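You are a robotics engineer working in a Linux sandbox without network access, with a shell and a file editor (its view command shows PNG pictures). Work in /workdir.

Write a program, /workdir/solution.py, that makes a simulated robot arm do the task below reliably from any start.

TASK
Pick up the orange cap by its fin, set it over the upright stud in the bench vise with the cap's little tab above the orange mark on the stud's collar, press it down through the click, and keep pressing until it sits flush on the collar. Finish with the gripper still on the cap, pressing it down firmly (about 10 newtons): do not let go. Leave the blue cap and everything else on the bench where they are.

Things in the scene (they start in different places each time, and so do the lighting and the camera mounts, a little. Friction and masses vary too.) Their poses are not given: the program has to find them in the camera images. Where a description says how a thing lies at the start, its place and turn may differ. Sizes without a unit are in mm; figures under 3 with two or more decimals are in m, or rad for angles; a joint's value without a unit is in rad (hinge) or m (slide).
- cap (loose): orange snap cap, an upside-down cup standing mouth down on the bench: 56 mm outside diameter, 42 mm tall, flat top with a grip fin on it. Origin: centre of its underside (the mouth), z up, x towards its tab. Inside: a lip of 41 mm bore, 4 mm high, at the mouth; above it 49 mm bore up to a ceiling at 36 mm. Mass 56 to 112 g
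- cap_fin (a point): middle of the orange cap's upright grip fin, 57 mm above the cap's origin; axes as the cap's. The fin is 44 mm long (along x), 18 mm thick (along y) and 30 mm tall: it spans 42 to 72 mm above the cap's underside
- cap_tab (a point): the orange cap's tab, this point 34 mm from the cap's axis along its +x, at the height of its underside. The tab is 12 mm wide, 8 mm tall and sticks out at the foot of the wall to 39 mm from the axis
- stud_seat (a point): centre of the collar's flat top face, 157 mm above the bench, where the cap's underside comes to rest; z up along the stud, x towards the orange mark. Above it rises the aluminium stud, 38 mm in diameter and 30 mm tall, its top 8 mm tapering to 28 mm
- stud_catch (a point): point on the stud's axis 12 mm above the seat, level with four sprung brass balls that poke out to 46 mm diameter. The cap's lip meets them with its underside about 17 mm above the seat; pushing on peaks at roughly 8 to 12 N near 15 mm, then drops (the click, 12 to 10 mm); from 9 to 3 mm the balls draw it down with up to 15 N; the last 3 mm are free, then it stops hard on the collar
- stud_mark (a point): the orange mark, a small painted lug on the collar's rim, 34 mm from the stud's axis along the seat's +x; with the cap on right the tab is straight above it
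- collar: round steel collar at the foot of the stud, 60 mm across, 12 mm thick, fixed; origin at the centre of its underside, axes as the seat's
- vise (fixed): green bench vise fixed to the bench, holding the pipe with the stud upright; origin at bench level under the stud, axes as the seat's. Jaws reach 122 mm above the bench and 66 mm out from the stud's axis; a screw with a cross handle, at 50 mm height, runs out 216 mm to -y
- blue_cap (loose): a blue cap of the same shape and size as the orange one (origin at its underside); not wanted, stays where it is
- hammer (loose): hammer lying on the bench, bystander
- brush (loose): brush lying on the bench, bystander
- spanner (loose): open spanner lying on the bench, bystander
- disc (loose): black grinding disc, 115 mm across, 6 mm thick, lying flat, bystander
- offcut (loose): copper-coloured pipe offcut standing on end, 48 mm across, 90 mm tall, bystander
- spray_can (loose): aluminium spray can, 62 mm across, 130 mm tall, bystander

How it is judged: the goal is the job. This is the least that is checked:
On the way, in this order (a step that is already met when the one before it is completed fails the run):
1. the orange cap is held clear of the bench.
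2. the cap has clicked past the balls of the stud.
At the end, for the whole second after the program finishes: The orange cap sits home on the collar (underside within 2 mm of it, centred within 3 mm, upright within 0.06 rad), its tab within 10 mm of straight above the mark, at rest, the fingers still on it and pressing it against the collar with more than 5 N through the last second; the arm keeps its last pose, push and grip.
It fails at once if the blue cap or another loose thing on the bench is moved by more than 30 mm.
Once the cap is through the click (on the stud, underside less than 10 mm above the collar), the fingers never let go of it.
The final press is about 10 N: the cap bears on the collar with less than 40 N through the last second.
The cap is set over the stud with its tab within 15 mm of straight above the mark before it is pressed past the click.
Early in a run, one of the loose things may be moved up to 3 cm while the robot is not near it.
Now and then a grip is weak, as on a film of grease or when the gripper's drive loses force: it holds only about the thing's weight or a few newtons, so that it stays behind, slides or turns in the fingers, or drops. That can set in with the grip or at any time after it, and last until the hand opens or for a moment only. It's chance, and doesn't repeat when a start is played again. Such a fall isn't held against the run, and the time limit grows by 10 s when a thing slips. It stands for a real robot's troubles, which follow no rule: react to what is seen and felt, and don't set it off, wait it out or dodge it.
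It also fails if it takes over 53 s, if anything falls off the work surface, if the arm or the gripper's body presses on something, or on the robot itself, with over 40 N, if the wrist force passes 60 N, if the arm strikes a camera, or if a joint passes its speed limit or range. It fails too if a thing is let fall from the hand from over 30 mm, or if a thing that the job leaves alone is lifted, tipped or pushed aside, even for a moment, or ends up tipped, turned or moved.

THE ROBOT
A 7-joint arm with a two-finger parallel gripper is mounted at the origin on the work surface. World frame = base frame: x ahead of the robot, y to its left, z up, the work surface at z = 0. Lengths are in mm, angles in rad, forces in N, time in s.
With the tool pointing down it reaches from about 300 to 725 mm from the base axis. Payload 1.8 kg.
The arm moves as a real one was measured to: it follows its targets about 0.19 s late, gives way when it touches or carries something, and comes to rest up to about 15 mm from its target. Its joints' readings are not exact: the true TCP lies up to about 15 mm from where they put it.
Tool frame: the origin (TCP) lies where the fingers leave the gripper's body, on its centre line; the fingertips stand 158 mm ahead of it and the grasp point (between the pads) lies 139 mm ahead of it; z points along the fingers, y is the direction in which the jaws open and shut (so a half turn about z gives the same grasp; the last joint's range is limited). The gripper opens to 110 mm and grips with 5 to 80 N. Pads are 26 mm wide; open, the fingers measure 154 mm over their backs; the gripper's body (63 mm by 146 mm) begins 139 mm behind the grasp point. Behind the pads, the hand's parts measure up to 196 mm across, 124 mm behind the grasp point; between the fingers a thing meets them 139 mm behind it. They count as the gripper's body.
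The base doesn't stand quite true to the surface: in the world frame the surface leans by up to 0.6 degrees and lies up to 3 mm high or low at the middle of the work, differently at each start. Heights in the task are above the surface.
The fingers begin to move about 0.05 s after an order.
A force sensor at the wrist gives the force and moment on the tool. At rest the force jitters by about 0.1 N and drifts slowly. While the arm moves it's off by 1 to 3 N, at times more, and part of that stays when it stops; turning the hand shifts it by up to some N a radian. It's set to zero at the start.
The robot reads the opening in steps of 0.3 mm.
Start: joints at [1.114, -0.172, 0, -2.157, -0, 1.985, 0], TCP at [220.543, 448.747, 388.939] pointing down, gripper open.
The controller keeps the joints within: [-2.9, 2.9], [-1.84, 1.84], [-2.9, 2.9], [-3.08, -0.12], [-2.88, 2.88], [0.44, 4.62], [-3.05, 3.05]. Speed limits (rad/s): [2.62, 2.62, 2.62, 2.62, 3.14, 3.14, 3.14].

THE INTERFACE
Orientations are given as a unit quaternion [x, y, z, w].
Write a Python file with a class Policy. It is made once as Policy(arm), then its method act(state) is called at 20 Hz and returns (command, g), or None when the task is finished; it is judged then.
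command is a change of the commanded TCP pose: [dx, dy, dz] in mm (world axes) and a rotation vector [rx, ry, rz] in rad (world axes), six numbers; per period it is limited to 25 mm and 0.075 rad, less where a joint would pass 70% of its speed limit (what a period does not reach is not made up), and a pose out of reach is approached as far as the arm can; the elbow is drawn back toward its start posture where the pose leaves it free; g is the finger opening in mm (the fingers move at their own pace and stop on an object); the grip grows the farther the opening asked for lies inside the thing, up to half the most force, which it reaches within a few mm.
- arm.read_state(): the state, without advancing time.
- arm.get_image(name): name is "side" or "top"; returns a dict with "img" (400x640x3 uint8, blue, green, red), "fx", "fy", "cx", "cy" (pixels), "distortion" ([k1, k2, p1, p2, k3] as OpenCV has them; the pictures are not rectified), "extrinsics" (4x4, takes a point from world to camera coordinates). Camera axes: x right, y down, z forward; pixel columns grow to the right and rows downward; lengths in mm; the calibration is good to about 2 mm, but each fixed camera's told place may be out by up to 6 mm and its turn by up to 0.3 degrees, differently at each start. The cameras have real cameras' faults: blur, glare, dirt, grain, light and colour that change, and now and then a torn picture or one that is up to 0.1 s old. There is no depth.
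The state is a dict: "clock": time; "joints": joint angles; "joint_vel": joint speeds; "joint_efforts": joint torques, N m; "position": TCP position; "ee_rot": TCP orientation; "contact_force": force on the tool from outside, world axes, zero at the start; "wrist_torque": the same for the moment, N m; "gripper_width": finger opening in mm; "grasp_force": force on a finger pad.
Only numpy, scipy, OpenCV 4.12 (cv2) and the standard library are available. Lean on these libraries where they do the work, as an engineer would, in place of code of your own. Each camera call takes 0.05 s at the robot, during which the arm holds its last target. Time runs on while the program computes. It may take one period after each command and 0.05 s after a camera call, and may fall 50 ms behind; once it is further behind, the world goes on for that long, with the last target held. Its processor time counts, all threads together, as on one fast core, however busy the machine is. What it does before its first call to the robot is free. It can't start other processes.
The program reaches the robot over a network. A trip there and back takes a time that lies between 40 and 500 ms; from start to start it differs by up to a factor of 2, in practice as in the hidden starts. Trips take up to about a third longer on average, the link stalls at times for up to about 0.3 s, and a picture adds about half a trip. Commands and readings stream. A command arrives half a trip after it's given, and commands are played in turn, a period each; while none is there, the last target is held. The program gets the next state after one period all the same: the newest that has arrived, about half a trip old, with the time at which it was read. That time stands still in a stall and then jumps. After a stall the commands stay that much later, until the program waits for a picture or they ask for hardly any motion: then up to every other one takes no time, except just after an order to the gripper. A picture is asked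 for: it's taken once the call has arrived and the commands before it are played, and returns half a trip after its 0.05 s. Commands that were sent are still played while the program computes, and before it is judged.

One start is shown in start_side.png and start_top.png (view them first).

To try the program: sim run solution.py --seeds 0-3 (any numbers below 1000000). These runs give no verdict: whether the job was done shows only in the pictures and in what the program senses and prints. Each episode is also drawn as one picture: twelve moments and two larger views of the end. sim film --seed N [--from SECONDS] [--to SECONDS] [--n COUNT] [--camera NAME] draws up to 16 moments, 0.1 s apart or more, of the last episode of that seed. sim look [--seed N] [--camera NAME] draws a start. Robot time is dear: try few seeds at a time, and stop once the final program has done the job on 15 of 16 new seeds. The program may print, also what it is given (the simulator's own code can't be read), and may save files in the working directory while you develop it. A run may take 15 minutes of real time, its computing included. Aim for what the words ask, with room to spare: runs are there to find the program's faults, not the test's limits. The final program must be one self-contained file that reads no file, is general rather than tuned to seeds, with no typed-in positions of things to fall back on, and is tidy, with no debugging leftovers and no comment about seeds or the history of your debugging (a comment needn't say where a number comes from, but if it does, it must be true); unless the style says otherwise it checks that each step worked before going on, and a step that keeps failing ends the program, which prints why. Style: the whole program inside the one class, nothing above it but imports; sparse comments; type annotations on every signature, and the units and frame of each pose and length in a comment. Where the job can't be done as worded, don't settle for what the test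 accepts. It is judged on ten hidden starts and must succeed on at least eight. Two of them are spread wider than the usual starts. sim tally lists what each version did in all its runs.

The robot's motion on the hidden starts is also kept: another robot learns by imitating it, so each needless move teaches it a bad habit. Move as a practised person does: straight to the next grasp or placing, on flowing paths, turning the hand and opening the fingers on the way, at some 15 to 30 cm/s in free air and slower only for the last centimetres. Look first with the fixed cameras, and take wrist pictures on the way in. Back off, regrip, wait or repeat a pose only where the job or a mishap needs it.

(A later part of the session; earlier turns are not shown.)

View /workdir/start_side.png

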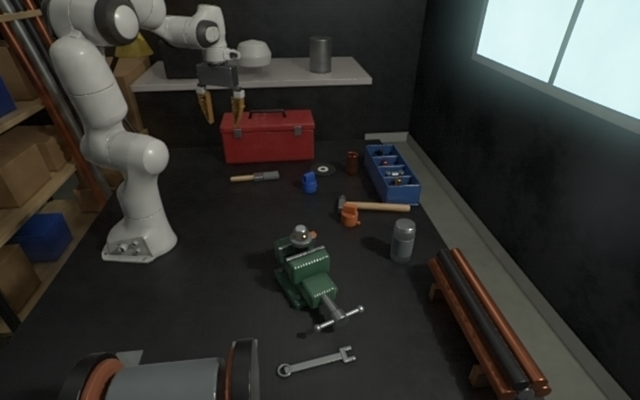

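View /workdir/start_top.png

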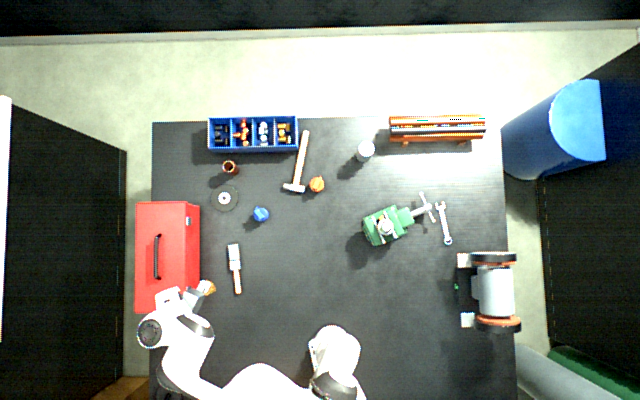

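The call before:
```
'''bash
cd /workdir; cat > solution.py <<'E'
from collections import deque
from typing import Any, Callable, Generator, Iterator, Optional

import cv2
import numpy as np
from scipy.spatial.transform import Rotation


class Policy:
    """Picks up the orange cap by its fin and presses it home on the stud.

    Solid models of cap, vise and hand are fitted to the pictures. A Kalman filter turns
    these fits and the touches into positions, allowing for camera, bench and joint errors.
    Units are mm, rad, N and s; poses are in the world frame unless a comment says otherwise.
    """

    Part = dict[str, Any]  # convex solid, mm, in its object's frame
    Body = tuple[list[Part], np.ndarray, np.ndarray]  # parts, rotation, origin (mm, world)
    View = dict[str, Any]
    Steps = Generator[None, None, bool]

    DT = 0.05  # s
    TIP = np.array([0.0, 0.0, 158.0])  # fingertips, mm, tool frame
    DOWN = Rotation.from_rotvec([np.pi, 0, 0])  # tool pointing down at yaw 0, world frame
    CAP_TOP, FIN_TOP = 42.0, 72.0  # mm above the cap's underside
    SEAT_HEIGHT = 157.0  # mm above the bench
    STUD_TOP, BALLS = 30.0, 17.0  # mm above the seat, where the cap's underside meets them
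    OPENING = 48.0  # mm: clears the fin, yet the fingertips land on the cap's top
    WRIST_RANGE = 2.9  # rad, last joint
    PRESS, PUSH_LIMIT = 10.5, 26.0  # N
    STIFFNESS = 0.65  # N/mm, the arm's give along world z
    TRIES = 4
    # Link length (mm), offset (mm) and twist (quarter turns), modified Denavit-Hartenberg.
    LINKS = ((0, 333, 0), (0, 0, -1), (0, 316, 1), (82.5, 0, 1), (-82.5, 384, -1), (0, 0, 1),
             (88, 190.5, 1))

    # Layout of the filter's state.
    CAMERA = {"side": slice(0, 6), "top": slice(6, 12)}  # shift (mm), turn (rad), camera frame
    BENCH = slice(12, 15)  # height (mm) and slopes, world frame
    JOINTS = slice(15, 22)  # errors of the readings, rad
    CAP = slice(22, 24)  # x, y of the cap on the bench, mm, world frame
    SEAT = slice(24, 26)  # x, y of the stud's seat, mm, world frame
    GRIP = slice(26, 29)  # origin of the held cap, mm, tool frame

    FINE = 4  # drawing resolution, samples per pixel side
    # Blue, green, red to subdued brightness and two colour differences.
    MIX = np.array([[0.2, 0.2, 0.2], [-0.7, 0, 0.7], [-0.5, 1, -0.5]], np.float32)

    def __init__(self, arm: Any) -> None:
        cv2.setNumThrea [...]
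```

```text
     side 15 [ 517.81 -125.43   -0.37] m0.92 seen1.00 [29.71 -5.93 21.57] [0.26 0.26] turn 0.05 0.002
     top 15 [ 522.81 -126.83    0.47] m0.77 seen1.00 [36.93 -2.16 24.08] [0.3  0.29] turn 0.00 0.149
     side 5 [215.19 449.43 388.5 ] m0.93 seen1.00 [ 9.01 10.83  3.83] [0.26 0.27] turn 0.00 0.090
     top 2 [459.66 239.26  -0.01] m0.89 seen0.99 [44.66 89.62  3.55] [0.49 0.49] turn 0.00 0.416
      yaw 0.00 flip 39 perp 28
     side 2 [460.13 241.15   1.87] m0.96 seen1.00 [53.77 68.53 -4.5 ] [0.29 0.31] turn 0.00 0.192
      yaw 0.00 flip 54 perp 140
     top 3 [458.94 240.08  -0.07] m0.91 seen0.99 [43.43 89.53  3.12] [0.44 0.42] turn 0.04 0.106
     side 3 [459.28 241.33   1.98] m0.98 seen1.00 [53.95 68.48 -4.59] [0.27 0.27] turn 0.01 0.042
0 True True [ 521.98 -126.67] -0.45 [459.15 241.23] 0.01 0.36
0 True True [ 521.96 -126.65] -0.45 [459.13 241.21] 0.01 0.34
0 True True [ 521.97 -126.67] -0.45 [459.12 241.24] 0.01 0.32
     side 15 [540.53 -59.36  -1.04] m0.93 seen1.00 [28.28 -3.1  24.39] [0.26 0.26] turn 0.05 0.002
     top 15 [533.38 -45.3   -0.63] m0.82 seen1.00 [36.06 12.02 12.01] [0.31 0.31] turn 0.00 0.178
     side 5 [212.53 448.27 386.33] m0.89 seen1.00 [35.54 10.33  5.84] [0.27 0.29] turn 0.00 0.156
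     top 2 [454.45 335.47  -0.25] m0.86 seen0.99 [34.09 59.67 15.7 ] [0.56 0.52] turn 0.00 0.458
      yaw 0.00 flip 18 perp 5
     side 2 [453.62 335.76  -0.55] m0.94 seen1.00 [42.45 56.02 -5.74] [0.31 0.34] turn 0.00 0.225
      yaw 0.00 flip 5 perp 92
     top 3 [454.06 335.61  -0.29] m0.86 seen0.99 [32.08 60.8  13.57] [0.54 0.52] turn -0.00 0.185
     side 3 [454.58 335.52  -0.73] m0.96 seen1.00 [41.09 55.26 -5.84] [0.28 0.29] turn 0.07 0.052
1 True True [541.76 -49.54] 0.45 [454.45 335.56] 0.06 0.34
1 True True [541.76 -49.44] 0.45 [454.44 335.62] 0.06 0.36
1 True True [541.7  -49.38] 0.45 [454.4  335.52] 0.06 0.34
     side 15 [ 449.95 -281.81   -2.39] m0.92 seen1.00 [32.28 -3.9  20.2 ] [0.26 0.26] turn -0.00 0.002
     top 15 [ 452.33 -284.39    0.24] m0.59 seen1.00 [29.25  0.81 23.87] [0.34 0.34] turn 0.00 0.226
     side 5 [216.98 448.11 386.83] m0.95 seen1.00 [14.51 10.    4.9 ] [0.26 0.26] turn 0.00 0.071
     top 2 [538.93 230.29  -0.04] m0.86 seen0.99 [57.23 93.56 13.08] [0.69 0.73] turn 0.00 0.681
      yaw 5.76 flip 27 perp 28
     side 2 [537.82 238.16   8.58] m0.93 seen1.00 [55.65 67.15 -7.76] [0.32 0.42] turn 0.00 0.333
      yaw 5.76 flip 10 perp 48
     top 3 [540.25 231.03   0.08] m0.87 seen0.99 [55.99 96.56 12.74] [0.65 0.68] turn -0.18 0.208
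     side 3 [538.21 235.75   5.14] m0.94 seen0.99 [56.72 66.17 -8.77] [0.32 0.39] turn 0.03 0.121
2 True True [ 451.91 -283.96] -0.4 [538.37 234.7 ] -0.54 0.39
2 True True [ 451.83 -284.01] -0.4 [537.99 234.03] -0.54 0.38
2 True True [ 451.84 -284.07] -0.4 [538.01 233.65] -0.53 0.37
     side 15 [ 587.87 -295.3    -0.2 ] m0.91 seen1.00 [38.31 -2.19 23.36] [0.27 0.26] turn -0.02 0.002
     top 15 [ 588.21 -297.34    0.01] m0.59 seen1.00 [32.86 -4.03 22.46] [0.36 0.35] turn 0.00 0.244
     side 5 [217.72 444.35 381.07] m0.95 seen1.00 [ 7.03 12.28  4.03] [0.26 0.26] turn 0.00 0.076
     top 2 [605.42 230.45   0.42] m0.89 seen0.99 [35.46 84.17  5.36] [0.49 0.43] turn 0.00 0.349
      yaw 0.26 flip 24 perp 24
     side 2 [607.48 227.29  -0.02] m0.98 seen1.00 [ 58.67  76.88 -10.19] [0.27 0.29] turn 0.00 0.141
      yaw 1.05 flip 9 perp 113
     top 3 [604.93 229.17   0.37] m0.89 seen0.99 [34.92 83.55  5.03] [0.48 0.43] turn -0.02 0.204
     side 3 [606.97 227.38   0.  ] m0.98 seen1.00 [ 59.45  77.04 -10.18] [0.26 0.27] turn -0.02 0.036
3 True True [ 589.18 -293.17] 0.08 [606.6  228.63] 1.02 0.36
3 True True [ 589.19 -293.25] 0.08 [606.63 228.62] 1.03 0.33
3 True True [ 589.19 -293.25] 0.08 [606.62 228.59] 1.03 0.32
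     side 15 [ 430.53 -192.53    0.28] m0.87 seen1.00 [48.75 -5.93 22.85] [0.28 0.26] turn 0.04 0.003
     top 15 [ 428.73 -191.37   -0.17] m0.71 seen1.00 [36.59 13.77 14.3 ] [0.33 0.34] turn 0.00 0.229
     side 5 [210.   451.66 390.91] m0.74 seen1.00 [4.38 9.59 2.97] [0.3  0.34] turn 0.00 0.234
     top 2 [462.43 258.63  -0.28] m0.84 seen0.99 [56.   71.77 17.22] [0.66 0.69] turn 0.00 0.638
      yaw 0.00 flip 24 perp 20
     side 2 [459.69 261.69   1.6 ] m0.95 seen1.00 [62.07 64.13  2.41] [0.3  0.33] turn 0.00 0.219
      yaw 0.00 flip 54 perp 148
     top 3 [462.49 259.12  -0.28] m0.86 seen0.99 [55.25 73.72 16.35] [0.6  0.61] turn -0.13 0.203
     side 3 [460.13 261.96   2.13] m0.98 seen1.00 [63.67 65.55  1.46] [0.28 0.28] turn -0.04 0.051
4 True True [ 434.3 -193.2] -0.26 [460.53 261.  ] -0.04 0.3
4 True True [ 434.36 -193.09] -0.26 [460.63 261.06] -0.06 0.31
4 True True [ 434.34 -193.14] -0.26 [460.67 261.01] -0.06 0.31
     side 15 [ 512.6  -101.6     0.36] m0.93 seen1.00 [33.45 -4.46 20.64] [0.26 0.26] turn -0.02 0.003
     top 15 [ 510.92 -105.29   -0.21] m0.70 seen1.00 [44.78 -4.11 19.79] [0.34 0.33] turn 0.00 0.208
     side 5 [208.27 448.2  386.22] m0.95 seen1.00 [ 8.88 10.75  3.72] [0.26 0.26] turn 0.00 0.075
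     top 2 [503.64 102.52   0.57] m0.86 seen0.99 [52.2  91.34 -6.78] [0.57 0.63] turn 0.00 0.579
      yaw 1.83 flip 34 perp 29
     side 2 [503.29 108.53  -4.53] m0.95 seen0.31 [ 41.49  62.8  -15.05] [0.35 0.41] turn 0.00 0.326
      yaw 2.09 flip 0 perp 85
     top 3 [503.59 102.13   0.56] m0.87 seen0.99 [49.53 91.95 -8.67] [0.54 0.61] turn 0.09 0.256
     side 3 [504.53 108.91  -3.8 ] m0.98 seen0.32 [ 43.05  64.23 -15.34] [0.29 0.3 ] turn 0.18 0.050
5 True True [ 517.37 -102.95] -0.42 [504.16 102.75] 1.99 0.3
5 True True [ 517.28 -102.68] -0.42 [504.15 102.47] 1.99 0.31
5 True True [ 517.34 -102.56] -0.42 [504.14 102.52] 2.0 0.3
     side 15 [443.39 -69.21   0.47] m0.93 seen1.00 [20.77 -5.35 11.08] [0.26 0.26] turn 0.06 0.002
     top 15 [441.36 -84.32  -0.14] m0.84 seen1.00 [68.73 -9.68 31.4 ] [0.31 0.31] turn 0.00 0.183
     side 5 [215.8  445.48 382.56] m0.91 seen1.00 [4.35 5.78 2.43] [0.26 0.27] turn 0.00 0.093
     top 2 [556.73 105.11   0.88] m0.84 seen0.99 [46.47 61.69 27.8 ] [0.71 0.59] turn 0.00 0.538
      yaw 5.76 flip 37 perp 15
     side 2 [560.   106.72  -0.89] m0.94 seen0.97 [28.32 34.55 -3.81] [0.29 0.32] turn 0.00 0.192
      yaw 5.76 flip 14 perp 73
     top 3 [556.39 105.52   0.85] m0.85 seen0.99 [45.87 61.97 26.14] [0.68 0.58] turn -0.01 0.163
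     side 3 [559.15 106.99  -0.62] m0.98 seen0.97 [28.25 35.04 -3.96] [0.27 0.27] turn 0.01 0.031
6 True True [444.63 -76.64] -0.44 [558.45 104.51] -0.52 0.32
6 True True [444.58 -76.45] -0.44 [558.45 104.17] -0.51 0.29
6 True True [444.63 -76.4 ] -0.44 [558.54 104.43] -0.51 0.31
     side 15 [ 552.91 -117.49   -1.35] m0.92 seen1.00 [36.28 -5.7  26.14] [0.27 0.26] turn 0.02 0.002
     top 15 [ 555.91 -124.3     0.25] m0.71 seen1.00 [38.78  0.25 25.54] [0.33 0.3 ] turn 0.00 0.172
     side 5 [209.11 448.3  385.63] m0.93 seen1.00 [14.31 11.97  6.54] [0.26 0.27] turn 0.00 0.092
     top 2 [568.81 320.23   0.93] m0.92 seen0.99 [46.46 96.92  4.91] [0.47 0.39] turn 0.00 0.294
      yaw 4.19 flip 27 perp 60
     side 2 [568.74 318.45   5.04] m0.96 seen1.00 [50.7  66.81 -0.13] [0.29 0.32] turn 0.00 0.202
      yaw 4.19 flip 10 perp 89
     top 3 [568.42 319.1    0.87] m0.93 seen0.99 [45.83 98.43  3.4 ] [0.43 0.37] turn 0.10 0.111
     side 3 [568.45 319.01   5.85] m0.97 seen1.00 [49.85 67.48 -0.12] [0.28 0.3 ] turn 0.08 0.045
7 True True [ 558.54 -122.2 ] -0.28 [568.47 320.71] -2.02 0.31
7 True True [ 558.51 -122.26] -0.28 [568.45 320.62] -2.02 0.31
7 True True [ 558.56 -122.15] -0.28 [568.48 320.64] -2.02 0.29
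     side 15 [519.79 -61.5    0.27] m0.93 seen1.00 [37.92 -9.82 21.  ] [0.27 0.26] turn -0.02 0.002
     top 15 [521.81 -58.28   0.1 ] m0.80 seen1.00 [56.33 -3.65 23.61] [0.33 0.31] turn 0.00 0.184
     side 5 [214.46 446.75 384.51] m0.94 seen1.00 [10.09  8.78  4.9 ] [0.26 0.26] turn 0.00 0.080
     top 2 [678.61  -2.8    0.36] m0.92 seen0.99 [63.52 95.63 11.02] [0.47 0.43] turn 0.00 0.353
      yaw 4.97 flip 48 perp 29
     side 2 [678.01  -4.03   0.48] m0.94 seen1.00 [40.   67.1  -7.55] [0.3  0.35] turn 0.00 0.245
      yaw 4.97 flip 18 perp 123
     top 3 [677.68  -2.39   0.28] m0.93 seen0.99 [61.67 94.89 10.16] [0.41 0.39] turn 0.12 0.112
     side 3 [677.71  -4.24   0.11] m0.96 seen1.00 [41.57 67.78 -7.73] [0.28 0.3 ] turn 0.13 0.036
8 True True [523.45 -57.4 ] 0.28 [677.82  -3.57] -1.19 0.3
8 True True [523.5  -57.45] 0.28 [677.75  -3.71] -1.19 0.31
8 True True [523.51 -57.37] 0.28 [677.65  -3.87] -1.19 0.31
     side 15 [567.01 -86.52   0.6 ] m0.94 seen1.00 [ 33.26 -13.01  20.65] [0.26 0.26] turn -0.03 0.002
     top 15 [577.78 -87.02   1.02] m0.72 seen1.00 [42.03  1.56 10.36] [0.41 0.37] turn 0.00 0.269
     side 5 [211.86 449.1  387.54] m0.92 seen1.00 [15.35 10.44  3.32] [0.26 0.27] turn 0.00 0.112
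     top 2 [506.23  95.74   0.43] m0.58 seen0.99 [32.62 27.71 14.28] [1.03 1.08] turn 0.00 1.052
      yaw 2.36 flip 10 perp 1
     side 2 [503.39 108.25  -5.62] m0.97 seen0.89 [ 54.45  77.62 -10.79] [0.3 0.3] turn 0.00 0.172
      yaw 2.36 flip 6 perp 98
     top 3 [505.37  94.31   0.36] m0.59 seen0.99 [33.1  27.43 12.72] [1.11 1.06] turn 0.03 0.419
     side 3 [505.64 107.59  -6.21] m0.98 seen0.87 [ 54.54  79.19 -11.18] [0.27 0.27] turn 0.08 0.034
9 True True [575.01 -86.05] 0.07 [505.32  98.1 ] 2.43 0.29
9 True True [575.09 -86.27] 0.07 [505.62  98.69] 2.42 0.27
9 True True [575.02 -85.91] 0.07 [505.52  98.68] 2.42 0.27
     side 15 [ 594.22 -218.25   -1.78] m0.91 seen1.00 [28.13 -4.91 18.79] [0.26 0.26] turn 0.04 0.002
     top 15 [ 594.06 -228.59    0.01] m0.57 seen1.00 [26.6  -4.24 21.59] [0.35 0.33] turn 0.00 0.208
     side 5 [212.71 451.63 391.55] m0.95 seen1.00 [6.51 8.93 2.81] [0.26 0.26] turn 0.00 0.064
     top 2 [417.71 271.34  -0.02] m0.88 seen0.99 [49.25 92.43 -1.62] [0.55 0.56] turn 0.00 0.498
      yaw 0.26 flip 43 perp 48
     side 2 [418.7  275.31   4.83] m0.95 seen1.00 [ 36.22  57.7  -13.94] [0.29 0.32] turn 0.00 0.199
      yaw 0.26 flip 35 perp 75
     top 3 [417.15 272.39  -0.05] m0.91 seen0.99 [47.59 93.28 -2.74] [0.44 0.46] turn -0.06 0.127
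     side 3 [416.91 274.94   3.98] m0.97 seen1.00 [ 35.04  57.4  -13.93] [0.27 0.29] turn 0.07 0.056
10 True True [ 596.75 -227.19] -0.36 [416.95 274.18] 0.3 0.3
10 True True [ 596.7  -227.47] -0.37 [416.97 273.96] 0.3 0.32
10 True True [ 596.72 -227.17] -0.36 [417.03 273.94] 0.29 0.31
     side 15 [ 575.66 -143.69   -0.96] m0.94 seen1.00 [27.02 -9.13 26.5 ] [0.26 0.26] turn -0.07 0.002
     top 15 [ 582.59 -145.47    0.52] m0.83 seen1.00 [41.81 -5.28 33.54] [0.31 0.3 ] turn 0.00 0.161
     side 5 [214.8  450.56 390.16] m0.79 seen1.00 [6.94 6.9  3.84] [0.29 0.33] turn 0.00 0.219
     top 2 [493.55 199.82   0.03] m0.86 seen0.99 [42.29 80.41 10.05] [0.54 0.59] turn 0.00 0.530
      yaw 2.62 flip 19 perp 46
     side 2 [489.51 201.48   1.69] m0.95 seen0.98 [46.69 71.   -6.3 ] [0.31 0.34] turn 0.00 0.224
      yaw 2.62 flip 28 perp 49
     top 3 [494.51 200.88   0.1 ] m0.88 seen0.99 [41.62 81.    8.45] [0.49 0.53] turn 0.01 0.164
     side 3 [492.12 200.52   0.75] m0.96 seen0.99 [45.95 70.68 -6.46] [0.29 0.31] turn -0.07 0.061
11 True True [ 580.57 -146.24] 0.23 [492.67 201.08] 2.56 0.31
11 True True [ 580.56 -146.07] 0.23 [492.18 200.62] 2.57 0.33
11 True True [ 580.54 -146.35] 0.23 [492.63 201.77] 2.57 0.32
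     side 15 [ 385.52 -244.78   -2.58] m0.94 seen1.00 [49.78 -9.26 25.84] [0.26 0.26] turn 0.03 0.002
     top 15 [ 372.74 -222.49   -1.12] m0.15 seen1.00 [-4.8  -5.57  3.5 ] [0.37 0.44] turn 0.00 0.361
     side 5 [210.97 450.17 389.3 ] m0.92 seen1.00 [18.07 13.58  8.44] [0.26 0.28] turn 0.00 0.124
     top 2 [597.41 151.23   2.05] m-2022.08 seen0.99 [ 0.  0. -0.] [1.36 1.36] turn 0.00 1.339
     side 2 [579.31 159.47  -0.3 ] m0.96 seen1.00 [49.66 73.59 -7.78] [0.28 0.32] turn 0.00 0.204
      yaw 4.71 flip 16 perp 137
     side 3 [579.56 160.45   1.2 ] m0.98 seen1.00 [51.95 74.16 -7.78] [0.26 0.28] turn 0.00 0.023
12 True True [ 390.64 -248.31] -0.47 [579.74 162.13] -1.57 0.36
12 True True [ 390.6  -248.07] -0.47 [579.77 162.05] -1.56 0.33
12 True True [ 390.61 -249.36] -0.47 [579.65 160.63] -1.57 0.33
     side 15 [518.04 -13.72   1.39] m0.90 seen1.00 [30.72 -5.93 23.12] [0.27 0.26] turn -0.01 0.003
     top 15 [525.74 -13.63   0.76] m0.90 seen1.00 [57.55 -4.69 30.82] [0.29 0.28] turn 0.00 0.136
     side 5 [207.81 447.39 383.69] m0.71 seen1.00 [4.89 6.11 3.69] [0.29 0.34] turn 0.00 0.227
     top 2 [568.01 332.07   0.43] m0.88 seen0.99 [53.3  75.11 31.77] [0.64 0.55] turn 0.00 0.493
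      yaw 6.02 flip 49 perp 24
     side 2 [564.86 332.91   1.06] m0.95 seen0.97 [38.45 61.81 -4.28] [0.3  0.36] turn 0.00 0.259
      yaw 6.02 flip 26 perp 94
     top 3 [567.86 331.98   0.42] m0.89 seen0.99 [52.51 76.23 30.26] [0.66 0.53] turn -0.05 0.184
     side 3 [566.17 332.72   1.08] m0.97 seen0.97 [37.77 60.79 -4.46] [0.28 0.3 ] turn -0.15 0.060
13 True True [527.08 -11.07] -0.31 [566.6  332.59] -0.38 0.29
13 True True [526.94 -11.36] -0.31 [566.94 333.32] -0.39 0.31
13 True True [526.85 -11.73] -0.31 [566.58 331.27] -0.39 0.29
```

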